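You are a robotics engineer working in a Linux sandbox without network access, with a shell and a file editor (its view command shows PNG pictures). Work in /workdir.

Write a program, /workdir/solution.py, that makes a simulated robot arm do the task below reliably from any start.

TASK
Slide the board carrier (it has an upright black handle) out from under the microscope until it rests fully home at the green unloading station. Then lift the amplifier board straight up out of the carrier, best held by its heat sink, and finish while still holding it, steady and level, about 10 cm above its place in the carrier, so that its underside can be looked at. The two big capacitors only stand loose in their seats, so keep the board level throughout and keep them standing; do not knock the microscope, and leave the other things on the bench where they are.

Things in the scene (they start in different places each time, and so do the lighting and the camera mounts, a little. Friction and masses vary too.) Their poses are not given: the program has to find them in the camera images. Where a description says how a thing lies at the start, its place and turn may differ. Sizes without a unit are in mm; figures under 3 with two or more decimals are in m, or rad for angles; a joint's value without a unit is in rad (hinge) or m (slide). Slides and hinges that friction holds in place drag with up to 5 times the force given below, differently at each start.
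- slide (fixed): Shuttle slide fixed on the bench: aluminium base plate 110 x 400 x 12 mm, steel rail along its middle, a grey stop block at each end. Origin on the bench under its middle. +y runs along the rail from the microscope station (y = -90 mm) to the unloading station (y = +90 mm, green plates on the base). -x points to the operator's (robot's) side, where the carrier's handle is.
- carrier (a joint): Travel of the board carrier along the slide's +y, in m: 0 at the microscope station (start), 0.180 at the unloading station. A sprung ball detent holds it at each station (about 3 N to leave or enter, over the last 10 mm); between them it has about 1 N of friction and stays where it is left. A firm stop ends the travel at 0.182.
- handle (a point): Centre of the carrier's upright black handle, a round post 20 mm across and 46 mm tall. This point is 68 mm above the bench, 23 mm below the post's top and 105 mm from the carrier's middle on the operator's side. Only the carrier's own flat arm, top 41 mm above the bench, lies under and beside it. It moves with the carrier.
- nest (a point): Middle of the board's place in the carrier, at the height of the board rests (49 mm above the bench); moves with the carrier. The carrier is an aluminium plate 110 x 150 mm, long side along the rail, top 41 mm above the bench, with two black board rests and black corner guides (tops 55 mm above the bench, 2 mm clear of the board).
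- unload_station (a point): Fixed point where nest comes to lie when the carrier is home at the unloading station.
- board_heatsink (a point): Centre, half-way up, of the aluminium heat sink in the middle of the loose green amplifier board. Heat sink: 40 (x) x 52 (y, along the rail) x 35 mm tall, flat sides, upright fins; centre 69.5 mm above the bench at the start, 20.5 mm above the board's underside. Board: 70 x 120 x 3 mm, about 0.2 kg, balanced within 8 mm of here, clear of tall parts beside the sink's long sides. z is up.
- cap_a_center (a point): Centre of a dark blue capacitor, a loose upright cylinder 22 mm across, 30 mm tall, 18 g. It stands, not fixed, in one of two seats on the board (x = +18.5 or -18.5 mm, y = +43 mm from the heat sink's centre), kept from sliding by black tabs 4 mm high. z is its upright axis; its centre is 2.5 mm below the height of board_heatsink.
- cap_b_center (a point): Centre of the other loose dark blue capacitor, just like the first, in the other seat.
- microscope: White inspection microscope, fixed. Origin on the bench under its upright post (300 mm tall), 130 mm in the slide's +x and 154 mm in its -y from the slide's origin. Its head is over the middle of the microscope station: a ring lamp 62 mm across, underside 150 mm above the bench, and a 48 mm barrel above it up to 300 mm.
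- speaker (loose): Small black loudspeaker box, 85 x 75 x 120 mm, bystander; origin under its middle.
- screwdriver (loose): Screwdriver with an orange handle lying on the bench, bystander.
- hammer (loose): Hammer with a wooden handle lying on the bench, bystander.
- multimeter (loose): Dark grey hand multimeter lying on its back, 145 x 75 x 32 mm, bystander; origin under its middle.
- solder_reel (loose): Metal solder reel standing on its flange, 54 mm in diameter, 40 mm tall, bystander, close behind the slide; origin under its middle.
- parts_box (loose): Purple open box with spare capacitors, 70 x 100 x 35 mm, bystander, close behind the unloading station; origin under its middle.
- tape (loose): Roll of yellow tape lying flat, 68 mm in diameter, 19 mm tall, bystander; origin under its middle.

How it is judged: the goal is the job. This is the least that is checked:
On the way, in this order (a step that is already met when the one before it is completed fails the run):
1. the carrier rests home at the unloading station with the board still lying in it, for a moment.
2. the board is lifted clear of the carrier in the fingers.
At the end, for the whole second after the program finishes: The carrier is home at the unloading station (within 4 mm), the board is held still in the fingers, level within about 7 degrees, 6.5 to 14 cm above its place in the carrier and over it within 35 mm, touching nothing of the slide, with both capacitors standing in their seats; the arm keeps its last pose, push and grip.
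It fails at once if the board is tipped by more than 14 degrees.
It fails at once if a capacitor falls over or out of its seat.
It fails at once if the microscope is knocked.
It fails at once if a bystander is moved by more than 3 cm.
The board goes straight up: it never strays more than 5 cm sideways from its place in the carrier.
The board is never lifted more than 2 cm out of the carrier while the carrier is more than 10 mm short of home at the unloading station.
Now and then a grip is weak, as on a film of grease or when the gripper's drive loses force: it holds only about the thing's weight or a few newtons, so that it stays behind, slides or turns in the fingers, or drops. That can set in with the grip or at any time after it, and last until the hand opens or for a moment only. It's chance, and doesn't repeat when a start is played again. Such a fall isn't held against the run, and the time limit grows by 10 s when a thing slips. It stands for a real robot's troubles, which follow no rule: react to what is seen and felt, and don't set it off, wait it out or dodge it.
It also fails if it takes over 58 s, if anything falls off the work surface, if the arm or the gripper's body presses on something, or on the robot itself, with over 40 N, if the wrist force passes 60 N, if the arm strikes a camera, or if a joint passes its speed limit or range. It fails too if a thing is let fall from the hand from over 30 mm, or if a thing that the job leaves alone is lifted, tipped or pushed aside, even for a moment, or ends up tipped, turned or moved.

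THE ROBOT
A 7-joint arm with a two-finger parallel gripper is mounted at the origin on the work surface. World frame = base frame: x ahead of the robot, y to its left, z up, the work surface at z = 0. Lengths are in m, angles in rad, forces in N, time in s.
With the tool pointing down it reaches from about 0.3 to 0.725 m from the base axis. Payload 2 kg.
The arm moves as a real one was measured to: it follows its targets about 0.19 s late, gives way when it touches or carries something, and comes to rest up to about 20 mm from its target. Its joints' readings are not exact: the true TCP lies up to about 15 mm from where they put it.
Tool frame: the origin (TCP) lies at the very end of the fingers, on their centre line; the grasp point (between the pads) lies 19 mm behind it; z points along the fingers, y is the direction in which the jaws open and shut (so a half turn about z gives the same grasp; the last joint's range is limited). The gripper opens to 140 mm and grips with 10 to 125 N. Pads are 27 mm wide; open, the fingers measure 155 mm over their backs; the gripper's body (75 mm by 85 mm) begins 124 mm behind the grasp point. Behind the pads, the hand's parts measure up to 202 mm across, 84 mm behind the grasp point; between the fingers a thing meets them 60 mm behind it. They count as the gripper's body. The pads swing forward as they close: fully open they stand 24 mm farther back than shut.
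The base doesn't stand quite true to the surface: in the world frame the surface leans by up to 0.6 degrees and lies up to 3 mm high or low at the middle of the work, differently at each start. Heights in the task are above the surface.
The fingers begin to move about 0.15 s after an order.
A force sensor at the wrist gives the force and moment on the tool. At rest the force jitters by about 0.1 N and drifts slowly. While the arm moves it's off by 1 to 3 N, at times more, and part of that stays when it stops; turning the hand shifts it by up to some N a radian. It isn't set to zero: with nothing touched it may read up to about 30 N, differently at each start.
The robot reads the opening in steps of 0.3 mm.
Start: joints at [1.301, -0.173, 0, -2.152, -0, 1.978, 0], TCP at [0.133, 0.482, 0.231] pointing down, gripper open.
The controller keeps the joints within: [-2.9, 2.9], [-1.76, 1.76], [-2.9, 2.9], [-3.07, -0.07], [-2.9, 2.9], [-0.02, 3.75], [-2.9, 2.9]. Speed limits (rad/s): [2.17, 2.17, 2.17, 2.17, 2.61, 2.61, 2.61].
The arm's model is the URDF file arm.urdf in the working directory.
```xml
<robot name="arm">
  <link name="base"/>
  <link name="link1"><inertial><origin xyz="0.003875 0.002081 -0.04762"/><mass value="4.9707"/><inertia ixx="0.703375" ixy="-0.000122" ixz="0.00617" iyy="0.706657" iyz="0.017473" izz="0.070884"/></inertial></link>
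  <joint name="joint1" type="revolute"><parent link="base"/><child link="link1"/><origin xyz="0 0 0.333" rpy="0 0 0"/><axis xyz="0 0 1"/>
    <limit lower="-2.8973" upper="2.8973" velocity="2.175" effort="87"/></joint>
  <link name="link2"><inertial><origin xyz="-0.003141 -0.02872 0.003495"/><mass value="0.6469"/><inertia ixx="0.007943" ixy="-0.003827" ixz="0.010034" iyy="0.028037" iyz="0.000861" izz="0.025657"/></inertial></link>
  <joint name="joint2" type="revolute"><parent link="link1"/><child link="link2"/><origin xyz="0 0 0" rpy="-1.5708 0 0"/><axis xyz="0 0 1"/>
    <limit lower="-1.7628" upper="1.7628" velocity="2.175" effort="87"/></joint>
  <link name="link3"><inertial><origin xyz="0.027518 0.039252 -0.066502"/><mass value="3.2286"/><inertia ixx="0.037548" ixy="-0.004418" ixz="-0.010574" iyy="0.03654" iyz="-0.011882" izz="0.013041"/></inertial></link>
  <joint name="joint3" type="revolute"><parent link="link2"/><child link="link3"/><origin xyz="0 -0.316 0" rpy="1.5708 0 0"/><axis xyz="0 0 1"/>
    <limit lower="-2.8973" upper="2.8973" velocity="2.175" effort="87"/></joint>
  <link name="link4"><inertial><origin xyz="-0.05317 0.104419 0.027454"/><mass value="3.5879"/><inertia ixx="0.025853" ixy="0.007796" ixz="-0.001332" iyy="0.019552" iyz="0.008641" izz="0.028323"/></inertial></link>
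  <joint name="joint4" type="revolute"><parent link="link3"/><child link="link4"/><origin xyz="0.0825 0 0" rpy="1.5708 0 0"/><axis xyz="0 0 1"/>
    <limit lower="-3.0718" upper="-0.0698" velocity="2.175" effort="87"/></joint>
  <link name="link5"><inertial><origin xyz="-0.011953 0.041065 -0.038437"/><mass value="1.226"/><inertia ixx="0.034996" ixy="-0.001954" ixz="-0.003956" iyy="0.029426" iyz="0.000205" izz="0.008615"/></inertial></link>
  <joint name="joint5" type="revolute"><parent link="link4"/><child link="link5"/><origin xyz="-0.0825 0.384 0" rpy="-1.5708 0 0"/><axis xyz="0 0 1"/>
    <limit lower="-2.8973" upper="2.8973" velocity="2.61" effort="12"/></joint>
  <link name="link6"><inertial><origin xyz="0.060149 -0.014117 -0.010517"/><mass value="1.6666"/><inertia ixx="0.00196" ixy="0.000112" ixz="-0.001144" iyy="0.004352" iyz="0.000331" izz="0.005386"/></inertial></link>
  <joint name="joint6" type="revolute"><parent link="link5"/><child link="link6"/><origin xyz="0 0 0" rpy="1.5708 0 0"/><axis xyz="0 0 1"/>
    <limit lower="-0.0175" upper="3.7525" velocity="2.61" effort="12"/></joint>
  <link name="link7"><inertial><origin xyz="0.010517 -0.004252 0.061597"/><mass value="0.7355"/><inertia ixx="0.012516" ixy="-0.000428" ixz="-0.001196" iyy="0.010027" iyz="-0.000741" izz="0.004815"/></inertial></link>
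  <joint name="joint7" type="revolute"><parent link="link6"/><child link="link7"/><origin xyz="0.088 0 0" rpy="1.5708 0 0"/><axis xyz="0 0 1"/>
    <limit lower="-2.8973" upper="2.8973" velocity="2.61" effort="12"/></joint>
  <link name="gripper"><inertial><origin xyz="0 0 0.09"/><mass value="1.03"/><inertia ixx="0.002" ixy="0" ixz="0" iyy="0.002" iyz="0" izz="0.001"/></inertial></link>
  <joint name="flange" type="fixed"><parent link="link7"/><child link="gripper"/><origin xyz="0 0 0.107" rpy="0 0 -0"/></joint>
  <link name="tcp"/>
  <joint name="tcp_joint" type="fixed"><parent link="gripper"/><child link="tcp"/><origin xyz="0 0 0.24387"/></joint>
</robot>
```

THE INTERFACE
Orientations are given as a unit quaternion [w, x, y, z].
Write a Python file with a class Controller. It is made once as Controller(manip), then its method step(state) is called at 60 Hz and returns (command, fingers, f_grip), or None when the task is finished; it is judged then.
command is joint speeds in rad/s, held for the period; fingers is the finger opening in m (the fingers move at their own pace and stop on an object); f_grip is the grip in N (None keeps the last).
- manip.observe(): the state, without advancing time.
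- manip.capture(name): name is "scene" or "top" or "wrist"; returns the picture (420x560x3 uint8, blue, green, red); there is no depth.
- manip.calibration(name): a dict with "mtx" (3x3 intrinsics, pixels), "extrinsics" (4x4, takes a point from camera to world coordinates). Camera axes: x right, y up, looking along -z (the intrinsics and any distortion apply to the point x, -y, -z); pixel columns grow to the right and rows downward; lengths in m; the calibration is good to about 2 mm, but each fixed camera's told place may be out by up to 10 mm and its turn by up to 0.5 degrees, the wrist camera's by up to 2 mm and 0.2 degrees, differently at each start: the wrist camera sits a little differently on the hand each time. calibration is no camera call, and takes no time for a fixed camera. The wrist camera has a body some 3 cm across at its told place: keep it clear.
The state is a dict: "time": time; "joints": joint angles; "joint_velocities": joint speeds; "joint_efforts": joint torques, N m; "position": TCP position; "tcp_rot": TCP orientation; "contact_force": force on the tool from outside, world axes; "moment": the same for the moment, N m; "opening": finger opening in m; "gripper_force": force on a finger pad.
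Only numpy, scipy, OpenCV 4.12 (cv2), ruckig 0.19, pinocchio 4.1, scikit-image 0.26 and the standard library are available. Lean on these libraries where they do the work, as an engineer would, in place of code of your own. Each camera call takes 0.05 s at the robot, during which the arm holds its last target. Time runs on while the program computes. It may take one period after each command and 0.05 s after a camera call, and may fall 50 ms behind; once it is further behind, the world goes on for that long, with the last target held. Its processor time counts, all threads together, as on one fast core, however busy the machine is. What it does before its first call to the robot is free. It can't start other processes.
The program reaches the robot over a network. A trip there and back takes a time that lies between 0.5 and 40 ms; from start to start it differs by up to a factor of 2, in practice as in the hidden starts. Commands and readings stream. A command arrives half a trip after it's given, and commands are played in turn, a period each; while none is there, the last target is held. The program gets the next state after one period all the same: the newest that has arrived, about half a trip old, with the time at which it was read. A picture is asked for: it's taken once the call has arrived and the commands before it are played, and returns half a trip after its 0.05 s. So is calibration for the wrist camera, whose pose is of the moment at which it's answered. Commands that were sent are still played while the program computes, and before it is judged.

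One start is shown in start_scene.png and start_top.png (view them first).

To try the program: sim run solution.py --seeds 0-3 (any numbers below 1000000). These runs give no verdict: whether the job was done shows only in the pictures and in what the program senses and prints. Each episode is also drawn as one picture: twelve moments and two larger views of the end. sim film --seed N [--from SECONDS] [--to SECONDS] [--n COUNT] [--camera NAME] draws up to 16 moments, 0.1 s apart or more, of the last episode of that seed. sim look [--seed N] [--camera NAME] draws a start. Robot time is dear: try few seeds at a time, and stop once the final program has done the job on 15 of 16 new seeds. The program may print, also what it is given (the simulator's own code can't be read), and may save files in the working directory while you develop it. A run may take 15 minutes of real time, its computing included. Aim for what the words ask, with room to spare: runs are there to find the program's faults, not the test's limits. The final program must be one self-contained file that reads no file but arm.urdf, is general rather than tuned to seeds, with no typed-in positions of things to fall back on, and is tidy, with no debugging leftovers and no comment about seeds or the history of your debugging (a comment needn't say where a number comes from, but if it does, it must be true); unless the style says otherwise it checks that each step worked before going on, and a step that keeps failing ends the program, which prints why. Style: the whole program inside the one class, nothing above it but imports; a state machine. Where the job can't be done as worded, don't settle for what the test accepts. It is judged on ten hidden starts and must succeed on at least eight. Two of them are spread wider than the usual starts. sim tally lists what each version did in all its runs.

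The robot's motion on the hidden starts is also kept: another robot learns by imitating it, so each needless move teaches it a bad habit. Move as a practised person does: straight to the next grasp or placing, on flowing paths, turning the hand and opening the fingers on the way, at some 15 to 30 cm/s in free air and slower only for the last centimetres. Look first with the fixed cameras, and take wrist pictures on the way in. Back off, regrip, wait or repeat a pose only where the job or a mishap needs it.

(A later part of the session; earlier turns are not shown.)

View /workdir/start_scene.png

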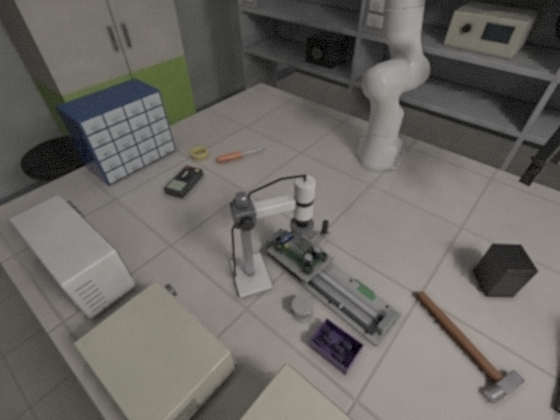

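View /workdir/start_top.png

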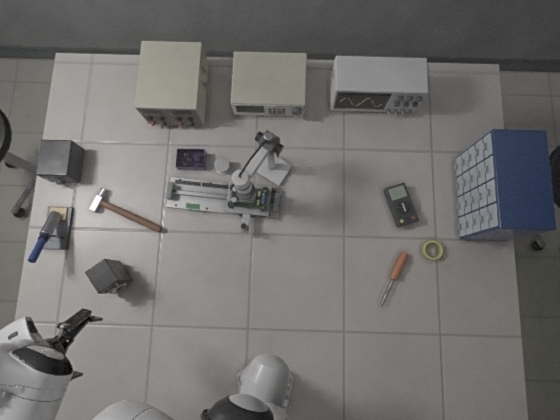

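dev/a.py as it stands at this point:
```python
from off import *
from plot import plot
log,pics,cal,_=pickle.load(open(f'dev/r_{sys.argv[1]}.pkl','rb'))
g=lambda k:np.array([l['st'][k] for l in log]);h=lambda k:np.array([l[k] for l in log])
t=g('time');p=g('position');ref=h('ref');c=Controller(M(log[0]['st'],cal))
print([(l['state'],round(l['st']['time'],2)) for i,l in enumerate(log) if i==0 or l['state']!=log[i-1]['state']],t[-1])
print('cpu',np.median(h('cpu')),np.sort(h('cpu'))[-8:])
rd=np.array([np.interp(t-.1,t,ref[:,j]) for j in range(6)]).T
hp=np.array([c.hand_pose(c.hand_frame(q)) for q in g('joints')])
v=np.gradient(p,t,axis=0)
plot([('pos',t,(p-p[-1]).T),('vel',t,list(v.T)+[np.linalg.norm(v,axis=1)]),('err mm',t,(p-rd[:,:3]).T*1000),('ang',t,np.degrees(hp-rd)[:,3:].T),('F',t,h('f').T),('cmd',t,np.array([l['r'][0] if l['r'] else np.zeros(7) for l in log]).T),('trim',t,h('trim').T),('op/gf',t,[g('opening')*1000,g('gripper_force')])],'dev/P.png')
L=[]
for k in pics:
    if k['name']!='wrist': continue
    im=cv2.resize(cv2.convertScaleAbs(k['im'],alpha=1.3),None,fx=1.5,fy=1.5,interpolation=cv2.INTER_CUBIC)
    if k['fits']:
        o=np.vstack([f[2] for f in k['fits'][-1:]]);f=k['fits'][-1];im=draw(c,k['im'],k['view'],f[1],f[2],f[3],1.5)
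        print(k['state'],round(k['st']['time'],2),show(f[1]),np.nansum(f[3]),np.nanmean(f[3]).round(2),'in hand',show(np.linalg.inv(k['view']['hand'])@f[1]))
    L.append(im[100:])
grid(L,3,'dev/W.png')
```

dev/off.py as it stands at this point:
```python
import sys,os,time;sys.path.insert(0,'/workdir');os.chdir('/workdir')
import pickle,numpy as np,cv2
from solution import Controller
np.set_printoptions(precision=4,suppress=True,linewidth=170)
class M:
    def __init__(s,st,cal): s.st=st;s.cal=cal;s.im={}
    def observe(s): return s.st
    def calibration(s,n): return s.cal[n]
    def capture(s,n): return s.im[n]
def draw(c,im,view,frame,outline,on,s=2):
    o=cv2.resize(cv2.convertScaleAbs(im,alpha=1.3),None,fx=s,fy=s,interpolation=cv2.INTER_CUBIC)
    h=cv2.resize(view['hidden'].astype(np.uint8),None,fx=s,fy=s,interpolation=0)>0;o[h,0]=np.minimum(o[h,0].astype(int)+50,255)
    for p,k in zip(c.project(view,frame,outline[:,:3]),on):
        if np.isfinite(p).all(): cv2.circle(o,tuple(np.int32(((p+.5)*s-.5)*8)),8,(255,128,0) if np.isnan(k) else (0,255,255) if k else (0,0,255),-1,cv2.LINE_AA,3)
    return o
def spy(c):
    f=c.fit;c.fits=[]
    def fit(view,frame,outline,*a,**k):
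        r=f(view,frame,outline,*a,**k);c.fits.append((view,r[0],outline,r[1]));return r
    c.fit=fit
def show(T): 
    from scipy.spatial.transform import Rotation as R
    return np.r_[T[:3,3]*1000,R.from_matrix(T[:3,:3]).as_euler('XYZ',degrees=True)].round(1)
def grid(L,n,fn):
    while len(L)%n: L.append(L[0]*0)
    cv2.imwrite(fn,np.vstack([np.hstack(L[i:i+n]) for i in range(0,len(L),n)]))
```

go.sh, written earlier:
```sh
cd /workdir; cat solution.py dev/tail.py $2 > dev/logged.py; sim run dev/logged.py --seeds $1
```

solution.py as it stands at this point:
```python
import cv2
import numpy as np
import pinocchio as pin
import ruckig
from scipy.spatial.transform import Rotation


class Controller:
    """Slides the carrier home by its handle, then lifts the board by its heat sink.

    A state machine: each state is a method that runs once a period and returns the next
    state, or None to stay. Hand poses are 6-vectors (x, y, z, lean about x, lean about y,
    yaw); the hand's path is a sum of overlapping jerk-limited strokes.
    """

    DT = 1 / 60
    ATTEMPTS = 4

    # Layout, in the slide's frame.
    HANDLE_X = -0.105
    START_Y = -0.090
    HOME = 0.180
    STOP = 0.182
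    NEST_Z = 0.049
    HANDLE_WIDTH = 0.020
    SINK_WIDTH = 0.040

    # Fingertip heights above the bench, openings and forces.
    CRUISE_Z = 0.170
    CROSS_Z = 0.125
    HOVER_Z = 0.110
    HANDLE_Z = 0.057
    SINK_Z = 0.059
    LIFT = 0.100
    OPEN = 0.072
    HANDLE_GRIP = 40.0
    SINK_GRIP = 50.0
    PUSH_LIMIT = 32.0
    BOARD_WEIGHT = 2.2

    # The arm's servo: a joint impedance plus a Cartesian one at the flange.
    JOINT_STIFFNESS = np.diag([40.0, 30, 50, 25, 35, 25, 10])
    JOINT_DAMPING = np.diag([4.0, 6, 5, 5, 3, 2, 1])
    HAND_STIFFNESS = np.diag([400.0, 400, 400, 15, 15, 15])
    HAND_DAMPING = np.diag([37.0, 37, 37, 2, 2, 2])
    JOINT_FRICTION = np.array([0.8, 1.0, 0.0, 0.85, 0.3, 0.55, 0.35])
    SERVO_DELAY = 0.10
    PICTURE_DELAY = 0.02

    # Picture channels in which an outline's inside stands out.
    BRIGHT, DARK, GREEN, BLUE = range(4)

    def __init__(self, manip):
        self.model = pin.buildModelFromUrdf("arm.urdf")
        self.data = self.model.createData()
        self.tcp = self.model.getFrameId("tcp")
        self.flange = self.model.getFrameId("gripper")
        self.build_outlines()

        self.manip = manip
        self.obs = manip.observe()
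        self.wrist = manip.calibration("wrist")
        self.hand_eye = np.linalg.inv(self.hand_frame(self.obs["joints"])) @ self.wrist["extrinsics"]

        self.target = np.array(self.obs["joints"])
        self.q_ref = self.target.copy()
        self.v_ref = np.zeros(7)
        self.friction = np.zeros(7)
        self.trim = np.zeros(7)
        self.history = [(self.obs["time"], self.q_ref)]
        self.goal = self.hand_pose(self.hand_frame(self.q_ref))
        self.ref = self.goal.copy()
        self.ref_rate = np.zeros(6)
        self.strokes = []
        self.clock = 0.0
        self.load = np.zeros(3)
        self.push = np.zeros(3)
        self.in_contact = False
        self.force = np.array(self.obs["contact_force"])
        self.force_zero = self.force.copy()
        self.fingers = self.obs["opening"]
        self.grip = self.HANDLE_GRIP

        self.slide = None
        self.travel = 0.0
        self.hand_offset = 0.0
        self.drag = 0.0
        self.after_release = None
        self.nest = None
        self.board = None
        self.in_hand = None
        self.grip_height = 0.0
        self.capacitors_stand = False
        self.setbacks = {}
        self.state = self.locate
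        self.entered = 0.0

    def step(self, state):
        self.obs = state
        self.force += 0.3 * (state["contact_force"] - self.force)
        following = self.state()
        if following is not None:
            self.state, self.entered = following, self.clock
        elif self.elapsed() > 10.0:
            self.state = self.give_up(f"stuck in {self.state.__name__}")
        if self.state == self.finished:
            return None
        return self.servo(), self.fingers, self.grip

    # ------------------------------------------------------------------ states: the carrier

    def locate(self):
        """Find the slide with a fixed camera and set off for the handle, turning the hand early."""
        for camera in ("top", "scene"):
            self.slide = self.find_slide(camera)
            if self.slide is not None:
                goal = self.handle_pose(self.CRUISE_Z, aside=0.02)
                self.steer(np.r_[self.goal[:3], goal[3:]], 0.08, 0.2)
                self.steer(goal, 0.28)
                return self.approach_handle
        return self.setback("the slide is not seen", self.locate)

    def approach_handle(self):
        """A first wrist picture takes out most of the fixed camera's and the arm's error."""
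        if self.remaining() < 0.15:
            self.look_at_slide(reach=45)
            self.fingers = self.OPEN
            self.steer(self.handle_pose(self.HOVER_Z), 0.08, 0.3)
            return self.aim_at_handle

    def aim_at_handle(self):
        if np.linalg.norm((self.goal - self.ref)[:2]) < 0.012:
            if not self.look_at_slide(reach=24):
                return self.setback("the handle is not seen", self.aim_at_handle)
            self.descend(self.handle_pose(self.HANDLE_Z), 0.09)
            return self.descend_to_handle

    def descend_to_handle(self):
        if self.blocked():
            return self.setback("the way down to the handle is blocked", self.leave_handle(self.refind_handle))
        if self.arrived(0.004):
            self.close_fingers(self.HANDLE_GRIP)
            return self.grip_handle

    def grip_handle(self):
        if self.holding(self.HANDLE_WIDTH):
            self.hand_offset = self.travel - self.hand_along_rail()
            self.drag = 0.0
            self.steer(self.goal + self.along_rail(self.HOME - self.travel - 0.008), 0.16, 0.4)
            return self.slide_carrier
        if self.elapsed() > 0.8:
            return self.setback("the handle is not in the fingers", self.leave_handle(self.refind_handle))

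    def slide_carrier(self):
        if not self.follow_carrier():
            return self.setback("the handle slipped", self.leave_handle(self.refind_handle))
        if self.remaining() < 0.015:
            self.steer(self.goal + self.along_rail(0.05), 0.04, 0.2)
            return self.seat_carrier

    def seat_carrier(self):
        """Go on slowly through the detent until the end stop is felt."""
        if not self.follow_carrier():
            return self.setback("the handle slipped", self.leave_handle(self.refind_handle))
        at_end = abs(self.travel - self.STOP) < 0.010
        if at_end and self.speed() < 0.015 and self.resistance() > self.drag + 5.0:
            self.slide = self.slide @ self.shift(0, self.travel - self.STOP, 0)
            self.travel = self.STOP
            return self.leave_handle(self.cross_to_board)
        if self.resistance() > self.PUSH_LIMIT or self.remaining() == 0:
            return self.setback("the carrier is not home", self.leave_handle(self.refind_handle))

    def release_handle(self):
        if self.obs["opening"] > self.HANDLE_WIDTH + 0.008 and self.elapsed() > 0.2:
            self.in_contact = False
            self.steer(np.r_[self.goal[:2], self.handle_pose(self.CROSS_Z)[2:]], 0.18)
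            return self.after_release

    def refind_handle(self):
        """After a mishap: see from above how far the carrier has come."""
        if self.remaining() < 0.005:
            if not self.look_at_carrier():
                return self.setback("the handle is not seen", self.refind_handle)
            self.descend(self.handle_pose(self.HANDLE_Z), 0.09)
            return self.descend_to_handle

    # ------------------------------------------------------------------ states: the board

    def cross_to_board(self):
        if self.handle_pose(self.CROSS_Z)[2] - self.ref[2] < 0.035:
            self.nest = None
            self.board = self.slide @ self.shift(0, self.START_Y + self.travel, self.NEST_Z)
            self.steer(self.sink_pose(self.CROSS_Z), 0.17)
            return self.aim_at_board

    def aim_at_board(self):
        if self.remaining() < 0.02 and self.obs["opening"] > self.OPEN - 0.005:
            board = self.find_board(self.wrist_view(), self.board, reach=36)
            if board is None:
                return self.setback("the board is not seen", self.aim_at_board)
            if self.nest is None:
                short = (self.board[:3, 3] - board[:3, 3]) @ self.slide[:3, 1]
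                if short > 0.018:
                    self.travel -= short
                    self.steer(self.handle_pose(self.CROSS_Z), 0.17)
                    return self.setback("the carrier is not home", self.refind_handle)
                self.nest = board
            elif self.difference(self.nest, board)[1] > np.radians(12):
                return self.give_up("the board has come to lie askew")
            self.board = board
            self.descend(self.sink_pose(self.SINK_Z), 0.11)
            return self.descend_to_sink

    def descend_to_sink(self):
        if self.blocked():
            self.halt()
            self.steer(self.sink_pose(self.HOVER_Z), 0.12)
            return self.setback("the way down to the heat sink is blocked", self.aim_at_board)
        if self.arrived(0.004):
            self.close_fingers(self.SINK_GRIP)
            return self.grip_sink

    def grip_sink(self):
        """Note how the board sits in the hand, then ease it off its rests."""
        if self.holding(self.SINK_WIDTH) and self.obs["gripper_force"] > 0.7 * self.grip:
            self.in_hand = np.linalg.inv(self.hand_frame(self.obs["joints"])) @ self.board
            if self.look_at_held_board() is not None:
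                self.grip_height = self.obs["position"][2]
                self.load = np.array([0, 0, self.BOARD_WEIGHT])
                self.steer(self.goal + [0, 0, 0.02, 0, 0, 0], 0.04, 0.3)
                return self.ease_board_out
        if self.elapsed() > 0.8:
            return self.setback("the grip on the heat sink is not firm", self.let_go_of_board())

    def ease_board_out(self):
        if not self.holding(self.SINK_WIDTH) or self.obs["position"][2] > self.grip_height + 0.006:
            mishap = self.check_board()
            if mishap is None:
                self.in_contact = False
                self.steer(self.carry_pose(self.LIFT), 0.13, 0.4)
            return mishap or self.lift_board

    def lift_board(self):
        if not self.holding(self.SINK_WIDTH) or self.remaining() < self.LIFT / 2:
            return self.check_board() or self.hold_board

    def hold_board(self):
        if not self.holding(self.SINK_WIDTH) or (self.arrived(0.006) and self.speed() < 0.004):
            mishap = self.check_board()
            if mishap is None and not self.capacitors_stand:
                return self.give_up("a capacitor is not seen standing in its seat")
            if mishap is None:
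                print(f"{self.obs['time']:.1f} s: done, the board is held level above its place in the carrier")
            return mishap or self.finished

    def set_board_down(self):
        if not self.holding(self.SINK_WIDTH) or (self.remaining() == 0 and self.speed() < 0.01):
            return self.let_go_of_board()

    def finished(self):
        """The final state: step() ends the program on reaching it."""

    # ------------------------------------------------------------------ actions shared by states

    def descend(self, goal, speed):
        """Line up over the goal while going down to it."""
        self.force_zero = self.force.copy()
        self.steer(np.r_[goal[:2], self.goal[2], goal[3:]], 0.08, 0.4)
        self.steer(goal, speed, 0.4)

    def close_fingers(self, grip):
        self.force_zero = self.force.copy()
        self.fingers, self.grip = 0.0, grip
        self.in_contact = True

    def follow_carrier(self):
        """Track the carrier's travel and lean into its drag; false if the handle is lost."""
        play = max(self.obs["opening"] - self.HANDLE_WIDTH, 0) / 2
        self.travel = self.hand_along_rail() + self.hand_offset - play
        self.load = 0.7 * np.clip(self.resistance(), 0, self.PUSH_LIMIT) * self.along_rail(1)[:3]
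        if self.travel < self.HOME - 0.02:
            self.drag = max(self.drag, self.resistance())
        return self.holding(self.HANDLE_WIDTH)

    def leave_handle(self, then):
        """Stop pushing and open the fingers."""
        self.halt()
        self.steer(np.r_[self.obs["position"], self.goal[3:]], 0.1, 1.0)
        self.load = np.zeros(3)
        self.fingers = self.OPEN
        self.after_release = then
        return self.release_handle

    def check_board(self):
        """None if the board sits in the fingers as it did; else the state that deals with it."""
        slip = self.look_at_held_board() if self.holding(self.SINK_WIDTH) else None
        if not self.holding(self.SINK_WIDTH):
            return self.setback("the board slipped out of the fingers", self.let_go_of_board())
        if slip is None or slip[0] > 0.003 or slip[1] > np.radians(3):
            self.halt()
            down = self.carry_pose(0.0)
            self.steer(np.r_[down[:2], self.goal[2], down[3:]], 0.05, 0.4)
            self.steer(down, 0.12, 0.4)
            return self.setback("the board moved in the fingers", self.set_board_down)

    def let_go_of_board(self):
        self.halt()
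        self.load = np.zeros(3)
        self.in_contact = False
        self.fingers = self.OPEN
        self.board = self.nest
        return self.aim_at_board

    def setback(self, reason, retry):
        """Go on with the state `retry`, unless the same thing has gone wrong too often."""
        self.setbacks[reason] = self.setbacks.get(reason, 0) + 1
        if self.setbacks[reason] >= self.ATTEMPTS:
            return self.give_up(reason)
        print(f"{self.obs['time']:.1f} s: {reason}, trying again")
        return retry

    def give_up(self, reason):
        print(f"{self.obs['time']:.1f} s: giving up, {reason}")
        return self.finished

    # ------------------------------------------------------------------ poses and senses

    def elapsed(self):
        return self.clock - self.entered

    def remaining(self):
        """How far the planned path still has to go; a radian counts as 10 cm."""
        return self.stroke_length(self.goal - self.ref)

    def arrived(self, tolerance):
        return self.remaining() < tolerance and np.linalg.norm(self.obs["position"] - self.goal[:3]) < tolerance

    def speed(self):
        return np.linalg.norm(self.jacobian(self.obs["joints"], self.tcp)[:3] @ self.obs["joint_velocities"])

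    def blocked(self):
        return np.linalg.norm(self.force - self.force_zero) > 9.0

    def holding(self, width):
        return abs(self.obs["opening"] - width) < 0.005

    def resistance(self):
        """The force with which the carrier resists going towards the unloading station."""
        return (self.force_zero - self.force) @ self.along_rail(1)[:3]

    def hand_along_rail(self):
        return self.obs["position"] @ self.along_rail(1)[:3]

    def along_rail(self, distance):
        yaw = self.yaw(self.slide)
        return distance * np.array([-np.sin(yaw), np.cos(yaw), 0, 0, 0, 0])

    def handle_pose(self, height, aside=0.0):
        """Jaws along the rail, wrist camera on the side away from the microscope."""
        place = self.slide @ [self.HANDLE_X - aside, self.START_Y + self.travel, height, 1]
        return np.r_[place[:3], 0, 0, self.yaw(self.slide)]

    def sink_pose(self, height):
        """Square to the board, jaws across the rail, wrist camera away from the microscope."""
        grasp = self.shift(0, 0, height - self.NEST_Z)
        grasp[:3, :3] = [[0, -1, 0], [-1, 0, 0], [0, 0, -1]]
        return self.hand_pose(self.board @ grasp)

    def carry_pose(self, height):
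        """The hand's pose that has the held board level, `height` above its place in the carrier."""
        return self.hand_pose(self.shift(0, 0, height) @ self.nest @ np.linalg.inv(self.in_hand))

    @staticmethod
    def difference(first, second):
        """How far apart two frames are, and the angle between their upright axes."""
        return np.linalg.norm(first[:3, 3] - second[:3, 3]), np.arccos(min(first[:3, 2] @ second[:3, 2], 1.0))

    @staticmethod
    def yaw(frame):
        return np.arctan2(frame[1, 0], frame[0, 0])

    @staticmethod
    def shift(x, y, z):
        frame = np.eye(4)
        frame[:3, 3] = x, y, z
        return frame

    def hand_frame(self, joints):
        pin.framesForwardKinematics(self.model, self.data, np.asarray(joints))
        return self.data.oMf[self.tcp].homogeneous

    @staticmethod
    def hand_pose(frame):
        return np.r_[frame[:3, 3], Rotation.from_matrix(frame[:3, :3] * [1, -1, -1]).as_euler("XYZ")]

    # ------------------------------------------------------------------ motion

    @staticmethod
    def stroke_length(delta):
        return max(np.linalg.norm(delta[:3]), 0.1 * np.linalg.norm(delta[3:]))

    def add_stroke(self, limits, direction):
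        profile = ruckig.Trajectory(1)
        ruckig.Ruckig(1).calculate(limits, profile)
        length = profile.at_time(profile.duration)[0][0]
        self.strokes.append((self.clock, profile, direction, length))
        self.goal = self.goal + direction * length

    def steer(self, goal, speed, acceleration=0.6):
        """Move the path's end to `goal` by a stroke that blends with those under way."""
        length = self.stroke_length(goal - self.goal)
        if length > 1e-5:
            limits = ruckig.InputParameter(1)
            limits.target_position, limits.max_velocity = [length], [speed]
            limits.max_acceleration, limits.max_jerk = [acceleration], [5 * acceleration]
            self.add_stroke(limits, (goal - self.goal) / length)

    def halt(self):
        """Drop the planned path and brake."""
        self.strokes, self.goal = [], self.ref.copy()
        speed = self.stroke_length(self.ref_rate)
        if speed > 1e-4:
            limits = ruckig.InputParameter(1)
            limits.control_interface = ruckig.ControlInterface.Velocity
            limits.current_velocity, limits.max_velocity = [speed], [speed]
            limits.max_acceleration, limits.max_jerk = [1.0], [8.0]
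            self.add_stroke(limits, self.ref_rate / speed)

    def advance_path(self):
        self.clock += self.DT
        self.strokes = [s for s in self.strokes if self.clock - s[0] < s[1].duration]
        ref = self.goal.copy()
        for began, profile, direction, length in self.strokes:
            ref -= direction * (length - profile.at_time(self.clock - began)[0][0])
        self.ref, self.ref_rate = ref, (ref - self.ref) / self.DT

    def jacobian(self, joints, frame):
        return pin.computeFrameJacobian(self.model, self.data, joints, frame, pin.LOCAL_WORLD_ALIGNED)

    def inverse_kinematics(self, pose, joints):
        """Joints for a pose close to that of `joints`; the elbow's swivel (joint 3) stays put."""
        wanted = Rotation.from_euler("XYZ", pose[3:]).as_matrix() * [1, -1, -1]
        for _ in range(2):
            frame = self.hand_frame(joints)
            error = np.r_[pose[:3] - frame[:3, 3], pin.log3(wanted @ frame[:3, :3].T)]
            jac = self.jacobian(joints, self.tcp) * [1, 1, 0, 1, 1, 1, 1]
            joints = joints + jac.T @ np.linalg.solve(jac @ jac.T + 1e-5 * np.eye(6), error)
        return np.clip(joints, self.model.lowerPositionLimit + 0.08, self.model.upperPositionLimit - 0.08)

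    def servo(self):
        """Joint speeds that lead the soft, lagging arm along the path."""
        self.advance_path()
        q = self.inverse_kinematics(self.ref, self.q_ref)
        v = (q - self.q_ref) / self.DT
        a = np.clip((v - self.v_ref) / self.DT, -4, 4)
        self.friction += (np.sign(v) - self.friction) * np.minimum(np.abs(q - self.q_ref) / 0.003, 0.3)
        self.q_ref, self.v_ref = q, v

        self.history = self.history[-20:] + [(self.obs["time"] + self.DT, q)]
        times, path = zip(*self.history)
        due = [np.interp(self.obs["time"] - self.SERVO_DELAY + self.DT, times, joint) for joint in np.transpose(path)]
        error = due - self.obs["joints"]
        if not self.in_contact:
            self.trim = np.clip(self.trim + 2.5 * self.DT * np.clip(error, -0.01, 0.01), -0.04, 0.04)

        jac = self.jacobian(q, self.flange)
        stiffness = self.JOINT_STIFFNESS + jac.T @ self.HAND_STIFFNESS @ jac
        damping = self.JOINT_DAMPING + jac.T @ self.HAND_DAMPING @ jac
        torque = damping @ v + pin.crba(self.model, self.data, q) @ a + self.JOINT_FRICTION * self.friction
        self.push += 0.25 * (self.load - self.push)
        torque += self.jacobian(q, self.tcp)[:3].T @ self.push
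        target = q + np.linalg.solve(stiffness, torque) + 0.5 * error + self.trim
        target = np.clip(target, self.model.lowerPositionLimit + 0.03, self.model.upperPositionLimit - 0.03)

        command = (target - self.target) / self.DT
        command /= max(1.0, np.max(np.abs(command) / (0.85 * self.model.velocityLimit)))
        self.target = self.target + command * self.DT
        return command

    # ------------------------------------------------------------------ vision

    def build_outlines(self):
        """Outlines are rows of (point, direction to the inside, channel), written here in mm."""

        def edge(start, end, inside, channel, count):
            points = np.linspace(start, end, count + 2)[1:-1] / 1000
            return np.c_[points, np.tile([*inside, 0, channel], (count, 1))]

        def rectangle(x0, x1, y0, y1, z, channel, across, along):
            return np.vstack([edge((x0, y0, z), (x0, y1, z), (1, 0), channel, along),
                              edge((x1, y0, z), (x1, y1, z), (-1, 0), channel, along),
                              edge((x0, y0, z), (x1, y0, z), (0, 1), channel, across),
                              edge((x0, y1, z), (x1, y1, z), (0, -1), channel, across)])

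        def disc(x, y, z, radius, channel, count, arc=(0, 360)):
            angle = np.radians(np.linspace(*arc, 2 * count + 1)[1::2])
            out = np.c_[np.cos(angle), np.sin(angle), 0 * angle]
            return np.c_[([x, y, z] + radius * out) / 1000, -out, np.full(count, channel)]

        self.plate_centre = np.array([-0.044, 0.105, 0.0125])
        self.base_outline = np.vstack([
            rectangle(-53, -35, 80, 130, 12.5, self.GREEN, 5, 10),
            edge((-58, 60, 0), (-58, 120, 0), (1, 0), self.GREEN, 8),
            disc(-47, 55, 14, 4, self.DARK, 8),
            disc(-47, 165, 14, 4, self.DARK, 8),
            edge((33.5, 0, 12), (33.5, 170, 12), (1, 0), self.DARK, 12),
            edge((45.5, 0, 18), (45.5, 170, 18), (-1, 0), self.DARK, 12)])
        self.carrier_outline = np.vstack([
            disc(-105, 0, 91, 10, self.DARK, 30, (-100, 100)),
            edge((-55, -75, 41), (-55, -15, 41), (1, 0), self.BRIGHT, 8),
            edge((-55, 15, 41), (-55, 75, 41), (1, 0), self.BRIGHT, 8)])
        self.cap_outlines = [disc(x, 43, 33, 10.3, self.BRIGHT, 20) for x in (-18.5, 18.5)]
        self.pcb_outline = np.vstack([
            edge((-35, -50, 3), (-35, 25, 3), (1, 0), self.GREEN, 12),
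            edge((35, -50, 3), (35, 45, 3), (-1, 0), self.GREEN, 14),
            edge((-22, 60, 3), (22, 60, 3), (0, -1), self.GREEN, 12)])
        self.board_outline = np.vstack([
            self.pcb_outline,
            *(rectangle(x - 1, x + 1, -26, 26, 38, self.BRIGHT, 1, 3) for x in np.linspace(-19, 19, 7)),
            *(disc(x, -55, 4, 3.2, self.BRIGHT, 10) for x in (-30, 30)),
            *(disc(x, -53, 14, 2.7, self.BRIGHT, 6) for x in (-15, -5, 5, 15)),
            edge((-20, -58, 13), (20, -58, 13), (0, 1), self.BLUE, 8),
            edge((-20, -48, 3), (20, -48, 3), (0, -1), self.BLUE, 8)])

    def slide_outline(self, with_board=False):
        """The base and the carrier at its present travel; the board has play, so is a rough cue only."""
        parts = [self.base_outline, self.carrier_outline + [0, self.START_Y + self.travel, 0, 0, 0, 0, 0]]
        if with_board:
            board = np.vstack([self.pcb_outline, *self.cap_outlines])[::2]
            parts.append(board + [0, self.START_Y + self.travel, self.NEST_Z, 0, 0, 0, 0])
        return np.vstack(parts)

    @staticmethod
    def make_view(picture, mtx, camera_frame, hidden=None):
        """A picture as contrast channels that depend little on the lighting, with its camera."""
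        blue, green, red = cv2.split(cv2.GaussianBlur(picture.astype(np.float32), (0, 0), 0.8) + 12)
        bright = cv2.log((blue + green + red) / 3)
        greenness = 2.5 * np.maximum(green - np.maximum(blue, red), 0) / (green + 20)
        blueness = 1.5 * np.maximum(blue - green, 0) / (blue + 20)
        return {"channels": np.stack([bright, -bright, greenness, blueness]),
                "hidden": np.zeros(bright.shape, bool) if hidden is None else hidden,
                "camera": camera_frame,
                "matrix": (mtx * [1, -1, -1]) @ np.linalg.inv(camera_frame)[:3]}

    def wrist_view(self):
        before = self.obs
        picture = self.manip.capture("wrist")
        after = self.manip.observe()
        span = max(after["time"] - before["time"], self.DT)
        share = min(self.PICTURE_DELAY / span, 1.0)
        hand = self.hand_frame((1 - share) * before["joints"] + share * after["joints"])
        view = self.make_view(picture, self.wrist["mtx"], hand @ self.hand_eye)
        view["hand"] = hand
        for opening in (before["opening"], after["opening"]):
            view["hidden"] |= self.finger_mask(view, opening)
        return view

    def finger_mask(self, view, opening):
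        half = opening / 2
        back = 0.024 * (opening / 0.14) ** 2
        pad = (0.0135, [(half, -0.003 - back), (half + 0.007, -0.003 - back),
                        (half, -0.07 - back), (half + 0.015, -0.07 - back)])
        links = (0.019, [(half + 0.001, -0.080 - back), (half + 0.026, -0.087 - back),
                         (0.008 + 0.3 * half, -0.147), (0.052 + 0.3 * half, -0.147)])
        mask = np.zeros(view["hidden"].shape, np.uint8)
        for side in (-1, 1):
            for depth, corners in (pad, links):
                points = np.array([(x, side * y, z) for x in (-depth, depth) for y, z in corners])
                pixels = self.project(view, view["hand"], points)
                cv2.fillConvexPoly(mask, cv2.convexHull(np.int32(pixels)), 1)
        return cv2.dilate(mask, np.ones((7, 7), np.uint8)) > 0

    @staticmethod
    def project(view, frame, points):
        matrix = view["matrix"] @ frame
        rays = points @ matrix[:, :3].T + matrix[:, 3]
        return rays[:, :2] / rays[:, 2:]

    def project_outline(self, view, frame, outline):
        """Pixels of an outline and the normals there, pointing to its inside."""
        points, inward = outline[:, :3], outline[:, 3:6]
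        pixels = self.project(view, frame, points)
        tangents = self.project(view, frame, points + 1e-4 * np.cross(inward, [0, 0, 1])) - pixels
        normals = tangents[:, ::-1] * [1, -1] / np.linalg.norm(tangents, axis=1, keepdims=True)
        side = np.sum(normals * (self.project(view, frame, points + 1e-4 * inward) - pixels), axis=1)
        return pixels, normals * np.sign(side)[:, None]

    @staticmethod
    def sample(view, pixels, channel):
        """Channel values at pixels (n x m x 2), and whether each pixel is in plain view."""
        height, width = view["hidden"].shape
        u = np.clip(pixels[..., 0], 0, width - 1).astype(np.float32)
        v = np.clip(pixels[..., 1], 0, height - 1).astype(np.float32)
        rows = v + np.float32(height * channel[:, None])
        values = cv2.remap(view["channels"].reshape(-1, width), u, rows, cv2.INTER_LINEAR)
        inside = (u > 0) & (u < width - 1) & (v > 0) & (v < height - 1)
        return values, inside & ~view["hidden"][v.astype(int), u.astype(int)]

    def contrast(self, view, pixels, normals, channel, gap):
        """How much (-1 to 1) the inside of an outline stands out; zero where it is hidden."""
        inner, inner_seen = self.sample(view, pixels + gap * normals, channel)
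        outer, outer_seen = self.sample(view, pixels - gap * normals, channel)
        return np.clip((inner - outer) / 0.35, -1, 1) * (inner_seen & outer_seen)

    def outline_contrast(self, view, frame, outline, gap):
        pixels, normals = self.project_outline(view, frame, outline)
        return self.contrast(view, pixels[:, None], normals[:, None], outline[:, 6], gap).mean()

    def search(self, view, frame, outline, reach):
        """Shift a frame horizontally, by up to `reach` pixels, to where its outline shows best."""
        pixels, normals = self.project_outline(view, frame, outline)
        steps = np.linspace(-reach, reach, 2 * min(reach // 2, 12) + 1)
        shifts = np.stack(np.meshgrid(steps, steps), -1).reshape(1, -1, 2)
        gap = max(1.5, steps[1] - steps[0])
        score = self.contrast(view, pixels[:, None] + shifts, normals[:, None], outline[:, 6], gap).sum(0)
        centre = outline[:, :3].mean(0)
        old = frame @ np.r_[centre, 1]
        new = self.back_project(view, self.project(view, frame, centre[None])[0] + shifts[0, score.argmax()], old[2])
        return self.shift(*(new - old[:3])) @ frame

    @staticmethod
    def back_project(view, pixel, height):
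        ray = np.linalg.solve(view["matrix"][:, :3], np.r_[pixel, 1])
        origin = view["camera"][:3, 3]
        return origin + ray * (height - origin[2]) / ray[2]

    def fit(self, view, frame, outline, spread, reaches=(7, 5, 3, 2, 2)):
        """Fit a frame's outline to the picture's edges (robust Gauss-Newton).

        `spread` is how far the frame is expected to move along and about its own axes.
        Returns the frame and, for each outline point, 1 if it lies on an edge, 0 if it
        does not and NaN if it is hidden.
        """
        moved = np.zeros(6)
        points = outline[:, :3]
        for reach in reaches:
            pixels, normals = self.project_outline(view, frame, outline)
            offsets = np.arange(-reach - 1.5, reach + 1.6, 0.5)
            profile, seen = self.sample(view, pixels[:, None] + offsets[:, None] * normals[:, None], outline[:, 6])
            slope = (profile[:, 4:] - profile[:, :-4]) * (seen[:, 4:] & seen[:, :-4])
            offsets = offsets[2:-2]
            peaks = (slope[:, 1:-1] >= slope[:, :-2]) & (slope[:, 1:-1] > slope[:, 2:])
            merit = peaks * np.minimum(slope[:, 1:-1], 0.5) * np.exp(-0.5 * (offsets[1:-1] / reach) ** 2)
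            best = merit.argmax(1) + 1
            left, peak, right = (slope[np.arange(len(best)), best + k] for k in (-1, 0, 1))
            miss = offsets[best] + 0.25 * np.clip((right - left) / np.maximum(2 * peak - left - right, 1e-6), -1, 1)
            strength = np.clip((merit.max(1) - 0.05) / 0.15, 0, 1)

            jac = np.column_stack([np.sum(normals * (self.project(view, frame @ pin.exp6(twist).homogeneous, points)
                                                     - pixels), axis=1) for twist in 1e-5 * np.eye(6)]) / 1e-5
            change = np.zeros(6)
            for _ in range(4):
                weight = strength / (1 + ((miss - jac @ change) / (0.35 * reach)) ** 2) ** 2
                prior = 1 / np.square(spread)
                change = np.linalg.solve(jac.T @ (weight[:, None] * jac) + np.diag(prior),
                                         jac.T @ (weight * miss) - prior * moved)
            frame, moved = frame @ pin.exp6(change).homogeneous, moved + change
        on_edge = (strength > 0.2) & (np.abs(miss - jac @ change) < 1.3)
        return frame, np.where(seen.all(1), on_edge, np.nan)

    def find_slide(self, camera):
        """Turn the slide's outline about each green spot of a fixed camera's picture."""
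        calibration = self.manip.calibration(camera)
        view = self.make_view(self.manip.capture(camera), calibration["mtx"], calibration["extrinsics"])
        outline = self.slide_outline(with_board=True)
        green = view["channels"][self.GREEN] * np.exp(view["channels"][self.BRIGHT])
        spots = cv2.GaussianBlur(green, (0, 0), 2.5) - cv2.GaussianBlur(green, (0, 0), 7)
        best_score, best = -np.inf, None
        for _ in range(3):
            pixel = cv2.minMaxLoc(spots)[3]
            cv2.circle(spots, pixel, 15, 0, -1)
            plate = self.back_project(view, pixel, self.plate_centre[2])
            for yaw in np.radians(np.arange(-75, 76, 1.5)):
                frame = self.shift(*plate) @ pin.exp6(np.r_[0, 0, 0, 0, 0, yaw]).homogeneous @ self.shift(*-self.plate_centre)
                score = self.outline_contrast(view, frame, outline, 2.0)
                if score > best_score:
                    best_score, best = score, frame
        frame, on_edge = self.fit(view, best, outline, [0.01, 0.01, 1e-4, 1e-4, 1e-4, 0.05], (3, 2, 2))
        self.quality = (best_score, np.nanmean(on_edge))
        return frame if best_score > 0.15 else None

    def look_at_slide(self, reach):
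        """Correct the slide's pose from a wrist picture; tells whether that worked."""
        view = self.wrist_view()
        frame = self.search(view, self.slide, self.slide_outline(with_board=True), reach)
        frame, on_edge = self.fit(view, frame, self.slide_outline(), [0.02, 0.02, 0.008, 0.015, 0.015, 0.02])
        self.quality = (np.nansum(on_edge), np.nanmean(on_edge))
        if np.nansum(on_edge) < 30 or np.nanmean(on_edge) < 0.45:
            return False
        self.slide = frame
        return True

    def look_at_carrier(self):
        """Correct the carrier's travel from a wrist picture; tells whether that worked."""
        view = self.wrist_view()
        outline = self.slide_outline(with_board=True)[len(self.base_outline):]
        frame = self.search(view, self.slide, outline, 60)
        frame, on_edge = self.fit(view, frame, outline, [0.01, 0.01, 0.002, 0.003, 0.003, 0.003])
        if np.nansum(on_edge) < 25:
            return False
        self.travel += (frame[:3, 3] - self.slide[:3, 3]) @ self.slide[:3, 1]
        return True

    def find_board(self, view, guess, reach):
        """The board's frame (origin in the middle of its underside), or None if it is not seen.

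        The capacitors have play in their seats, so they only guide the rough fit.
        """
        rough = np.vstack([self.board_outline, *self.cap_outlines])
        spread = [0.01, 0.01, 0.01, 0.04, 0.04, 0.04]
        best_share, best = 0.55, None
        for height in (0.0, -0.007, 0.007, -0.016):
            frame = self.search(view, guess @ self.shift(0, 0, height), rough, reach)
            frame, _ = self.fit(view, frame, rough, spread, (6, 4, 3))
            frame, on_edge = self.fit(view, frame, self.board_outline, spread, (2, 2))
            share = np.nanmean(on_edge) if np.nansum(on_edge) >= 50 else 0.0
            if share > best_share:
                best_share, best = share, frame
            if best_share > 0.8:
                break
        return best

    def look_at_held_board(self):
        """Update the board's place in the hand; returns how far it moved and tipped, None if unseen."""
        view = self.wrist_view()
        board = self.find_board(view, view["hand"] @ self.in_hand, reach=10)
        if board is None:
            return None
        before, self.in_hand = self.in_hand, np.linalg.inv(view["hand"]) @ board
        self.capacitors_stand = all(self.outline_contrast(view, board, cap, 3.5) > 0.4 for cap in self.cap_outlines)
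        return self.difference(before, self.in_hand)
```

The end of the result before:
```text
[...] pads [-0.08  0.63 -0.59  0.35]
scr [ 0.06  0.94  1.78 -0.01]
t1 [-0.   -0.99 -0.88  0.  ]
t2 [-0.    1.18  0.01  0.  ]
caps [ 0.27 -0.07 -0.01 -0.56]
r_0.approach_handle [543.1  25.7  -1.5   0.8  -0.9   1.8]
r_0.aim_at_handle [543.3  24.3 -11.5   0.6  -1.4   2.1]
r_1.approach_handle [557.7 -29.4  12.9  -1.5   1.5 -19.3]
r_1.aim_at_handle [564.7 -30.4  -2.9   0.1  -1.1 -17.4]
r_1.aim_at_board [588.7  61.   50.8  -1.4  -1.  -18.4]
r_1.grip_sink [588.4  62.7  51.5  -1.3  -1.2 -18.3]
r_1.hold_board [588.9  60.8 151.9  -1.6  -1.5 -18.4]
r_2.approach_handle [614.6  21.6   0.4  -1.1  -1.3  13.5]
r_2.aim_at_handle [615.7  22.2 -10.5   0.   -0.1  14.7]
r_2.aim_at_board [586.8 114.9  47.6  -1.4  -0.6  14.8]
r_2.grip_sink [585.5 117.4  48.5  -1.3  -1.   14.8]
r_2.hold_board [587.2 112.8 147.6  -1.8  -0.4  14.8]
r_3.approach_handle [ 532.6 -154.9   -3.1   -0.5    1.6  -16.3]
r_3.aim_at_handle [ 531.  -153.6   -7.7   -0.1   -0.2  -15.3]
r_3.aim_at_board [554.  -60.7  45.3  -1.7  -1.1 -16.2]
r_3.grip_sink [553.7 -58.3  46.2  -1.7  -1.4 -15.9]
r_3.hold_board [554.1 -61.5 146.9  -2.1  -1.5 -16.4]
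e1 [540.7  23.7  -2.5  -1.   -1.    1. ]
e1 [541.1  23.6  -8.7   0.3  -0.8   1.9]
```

```bash
cd /workdir; python - <<'E'
s=open('solution.py').read()
def rep(a,b):
    global s
    assert s.count(a)==1,a
    s=s.replace(a,b)
rep("disc(-105, 0, 91, 10,","disc(-105, 0, 91, 9.4,")
rep("33, 10.3,","33, 9.8,")
rep("rectangle(x - 1, x + 1,","rectangle(x - 1.2, x + 1.2,")
rep("disc(x, -55, 4, 3.2,","disc(x, -54.3, 3.5, 3.5,")
rep("disc(x, -53, 14, 2.7,","disc(x, -52, 15.7, 2.7,")
rep("(-20, -58, 13), (20, -58, 13)","(-20, -57, 15), (20, -57, 15)")
rep("(-20, -48, 3), (20, -48, 3)","(-20, -47, 3), (20, -47, 3)")
rep("self.steer(goal, 0.28)","self.steer(goal, 0.28, 0.4)")
rep("self.remaining() < 0.15","self.remaining() < 0.11")
rep("self.remaining() < 0.015:","self.remaining() < 0.03:")
rep("self.along_rail(0.05), 0.04, 0.2","self.along_rail(0.05), 0.04, 0.1")
rep("self.HOME - self.travel - 0.008","self.HOME - self.travel - 0.012")
rep("self.ref[2] < 0.035","self.ref[2] < 0.055")
rep("self.remaining() < 0.02 and","self.remaining() < 0.025 and")
rep("[0, 0, 0.02, 0, 0, 0], 0.04, 0.3","[0, 0, 0.03, 0, 0, 0], 0.045, 0.3")
rep("self.carry_pose(self.LIFT), 0.13, 0.4","self.carry_pose(self.LIFT), 0.11, 0.4")
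rep("0.5 * error","0.3 * error")
rep("2.5 * self.DT","2.0 * self.DT")
rep("self.load = 0.7 * np.clip(self.resistance(), 0, self.PUSH_LIMIT) *","self.load = (1.5 + 0.6 * np.clip(self.resistance(), 0, self.PUSH_LIMIT)) *")
a=s.index("    def find_board")
s=s[:a]+'''    def fit_board(self, view, guess):
        """The board's frame (origin in the middle of its underside) and the share of its outline seen.

        The capacitors have play in their seats, so they only guide the rough fit.
        """
        spread = [0.01, 0.01, 0.01, 0.04, 0.04, 0.04]
        frame, _ = self.fit(view, guess, self.rough_board_outline, spread, (6, 4, 3))
        frame, on_edge = self.fit(view, frame, self.board_outline, spread, (2, 2))
        return frame, np.nansum(on_edge) / max(np.isfinite(on_edge).sum(), 80)

    def find_board(self, view, guess, reach):
        """Search for the board around a guess, at several heights if need be; None if it is not seen."""
        best, best_share = None, 0.5
        for height in (0.0, -0.007, 0.007, -0.016):
            start = self.search(view, guess @ self.shift(0, 0, height), self.rough_board_outline, reach)
            frame, share = self.fit_board(view, start)
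            if share > best_share:
                best, best_share = frame, share
            if best_share > 0.72:
                break
        return best

    def look_at_held_board(self):
        """Update the board's place in the hand from a wrist picture; tells whether that worked."""
        view = self.wrist_view()
        guess = view["hand"] @ self.in_hand
        board, share = self.fit_board(view, guess)
        if share < 0.65:
            board = self.find_board(view, guess, reach=16)
        if board is None:
            return False
        self.in_hand = np.linalg.inv(view["hand"]) @ board
        self.capacitors_stand = all(self.outline_contrast(view, board, cap, 3.5) > 0.4 for cap in self.cap_outlines)
        return True
'''
rep('''self.BLUE, 8)])
''','''self.BLUE, 8)])
        self.rough_board_outline = np.vstack([self.board_outline, *self.cap_outlines])
''')
rep('''            if self.look_at_held_board() is not None:
''','''            if self.look_at_held_board():
                self.as_gripped = self.in_hand
''')
rep('''        self.in_hand = None
''','''        self.in_hand = None
        self.as_gripped = None
''')
rep('''        slip = self.look_at_held_board() if self.holding(self.SINK_WIDTH) else None
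''','')
rep('''        if slip is None or slip[0] > 0.003 or slip[1] > np.radians(3):
''','''        seen = self.look_at_held_board()
        slid, tipped = self.difference(self.as_gripped, self.in_hand)
        if not seen or slid > 0.003 or tipped > np.radians(3):
''')
open('solution.py','w').write(s)
E
cat > dev/t6.py <<'E'
from off import *
for r in sys.argv[1:]:
  log,pics,cal,_=pickle.load(open(f'dev/r_{r}.pkl','rb'))
  m=M(log[0]['st'],cal);c=Controller(m);spy(c)
  for k in pics:
    if k['state'] not in('aim_at_board','grip_sink','ease_board_out','lift_board','hold_board'): continue
    c.obs=k['st'];m.st=k['o'];m.im={'wrist':k['im']};c.fits=[]
    if k['state']=='aim_at_board': v=c.wrist_view();c.board=B=c.find_board(v,k['board'],36)
    else:
        if k['state']=='grip_sink': c.in_hand=np.linalg.inv(c.hand_frame(k['st']['joints']))@c.board
        c.look_at_held_board();B=c.in_hand
    print(r,k['state'],show(B),[round(float(np.nanmean(f[3])),2) for f in c.fits[1::2]],[round(float(c.outline_contrast(c.fits[-1][0],c.fits[-1][1],o,3.5)),2) for o in c.cap_outlines])
E
python dev/t6.py 1 2 3; bash dev/go.sh 4-7
```

```text
1 aim_at_board [588.7  61.8  54.5  -1.5  -1.  -18.5] [0.93] [1.0, 0.99]
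1 grip_sink [  -0.3    0.5    9.5 -180.    -0.1   90.3] [0.95] [0.69, 0.92]
1 ease_board_out [ -0.3   0.5   9.5 180.   -0.1  90.2] [0.95] [0.87, 0.97]
1 lift_board [  -0.3    0.5    9.7 -180.    -0.1   90.2] [0.96] [0.81, 0.97]
1 hold_board [ -0.2   0.6   9.9 179.8  -0.1  90.3] [0.96] [0.8, 0.96]
2 aim_at_board [586.6 115.5  51.1  -1.5  -0.8  14.5] [0.84] [1.0, 0.94]
2 grip_sink [  -1.1    1.4    7.5 -179.     0.2   90.2] [0.75] [0.95, 0.98]
2 ease_board_out [  -1.4    1.2    7.1 -178.9    0.4   90.1] [0.67] [0.94, 0.96]
2 lift_board [  -1.1    1.2    7.5 -178.8    0.3   90. ] [0.7] [0.96, 0.97]
2 hold_board [  -1.1    1.2    7.5 -178.9    0.3   90. ] [0.75] [0.83, 0.96]
3 aim_at_board [553.9 -59.8  49.2  -2.1  -1.1 -16.3] [0.95] [0.86, 0.91]
3 grip_sink [  0.3   0.8   9.5 179.8   0.4  90.5] [0.98] [0.94, 0.92]
3 ease_board_out [  0.3   0.6   9.4 179.9   0.5  90.3] [0.96] [0.91, 0.9]
3 lift_board [  0.3   0.7   9.4 179.8   0.5  90.4] [0.99] [0.76, 0.9]
3 hold_board [  0.6   0.8  10.3 179.8  -0.1  90.4] [0.97] [0.78, 0.89]
seed 4: ran (12.88 s, 0.05 s of it while the program computed)
  peaks (forces smoothed over 0.04 s; joint_speed as a share of its limit): {'wrist_N': 12.31, 'joint_speed': 0.63}
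  printed:
    11.5 s: done, the board is held level above its place in the carrier
    log 4
seed 5: ran (12.32 s, 0.05 s of it while the program computed)
  peaks (forces smoothed over 0.04 s; joint_speed as a share of its limit): {'wrist_N': 15.2, 'joint_speed': 0.63}
  printed:
    10.9 s: done, the board is held level above its place in the carrier
    log 5
seed 6: ran (12.93 s, 0.14 s of it while the program computed)
  peaks (forces smoothed over 0.04 s; joint_speed as a share of its limit): {'wrist_N': 14.61, 'joint_speed': 0.63}
  printed:
    11.5 s: done, the board is held level above its place in the carrier
    log 6
seed 7: ran (13.08 s, 0.05 s of it while the program computed)
  peaks (forces smoothed over 0.04 s; joint_speed as a share of its limit): {'wrist_N': 12.09, 'joint_speed': 0.64}
  printed:
    11.7 s: done, the board is held level above its place in the carrier
    log 7
seed 4 drawn, picture: /workdir/pics/film_13_4.png
seed 5 drawn, picture: /workdir/pics/film_13_5.png
seed 6 drawn, picture: /workdir/pics/film_13_6.png
seed 7 drawn, picture: /workdir/pics/film_13_7.png
4 run
```

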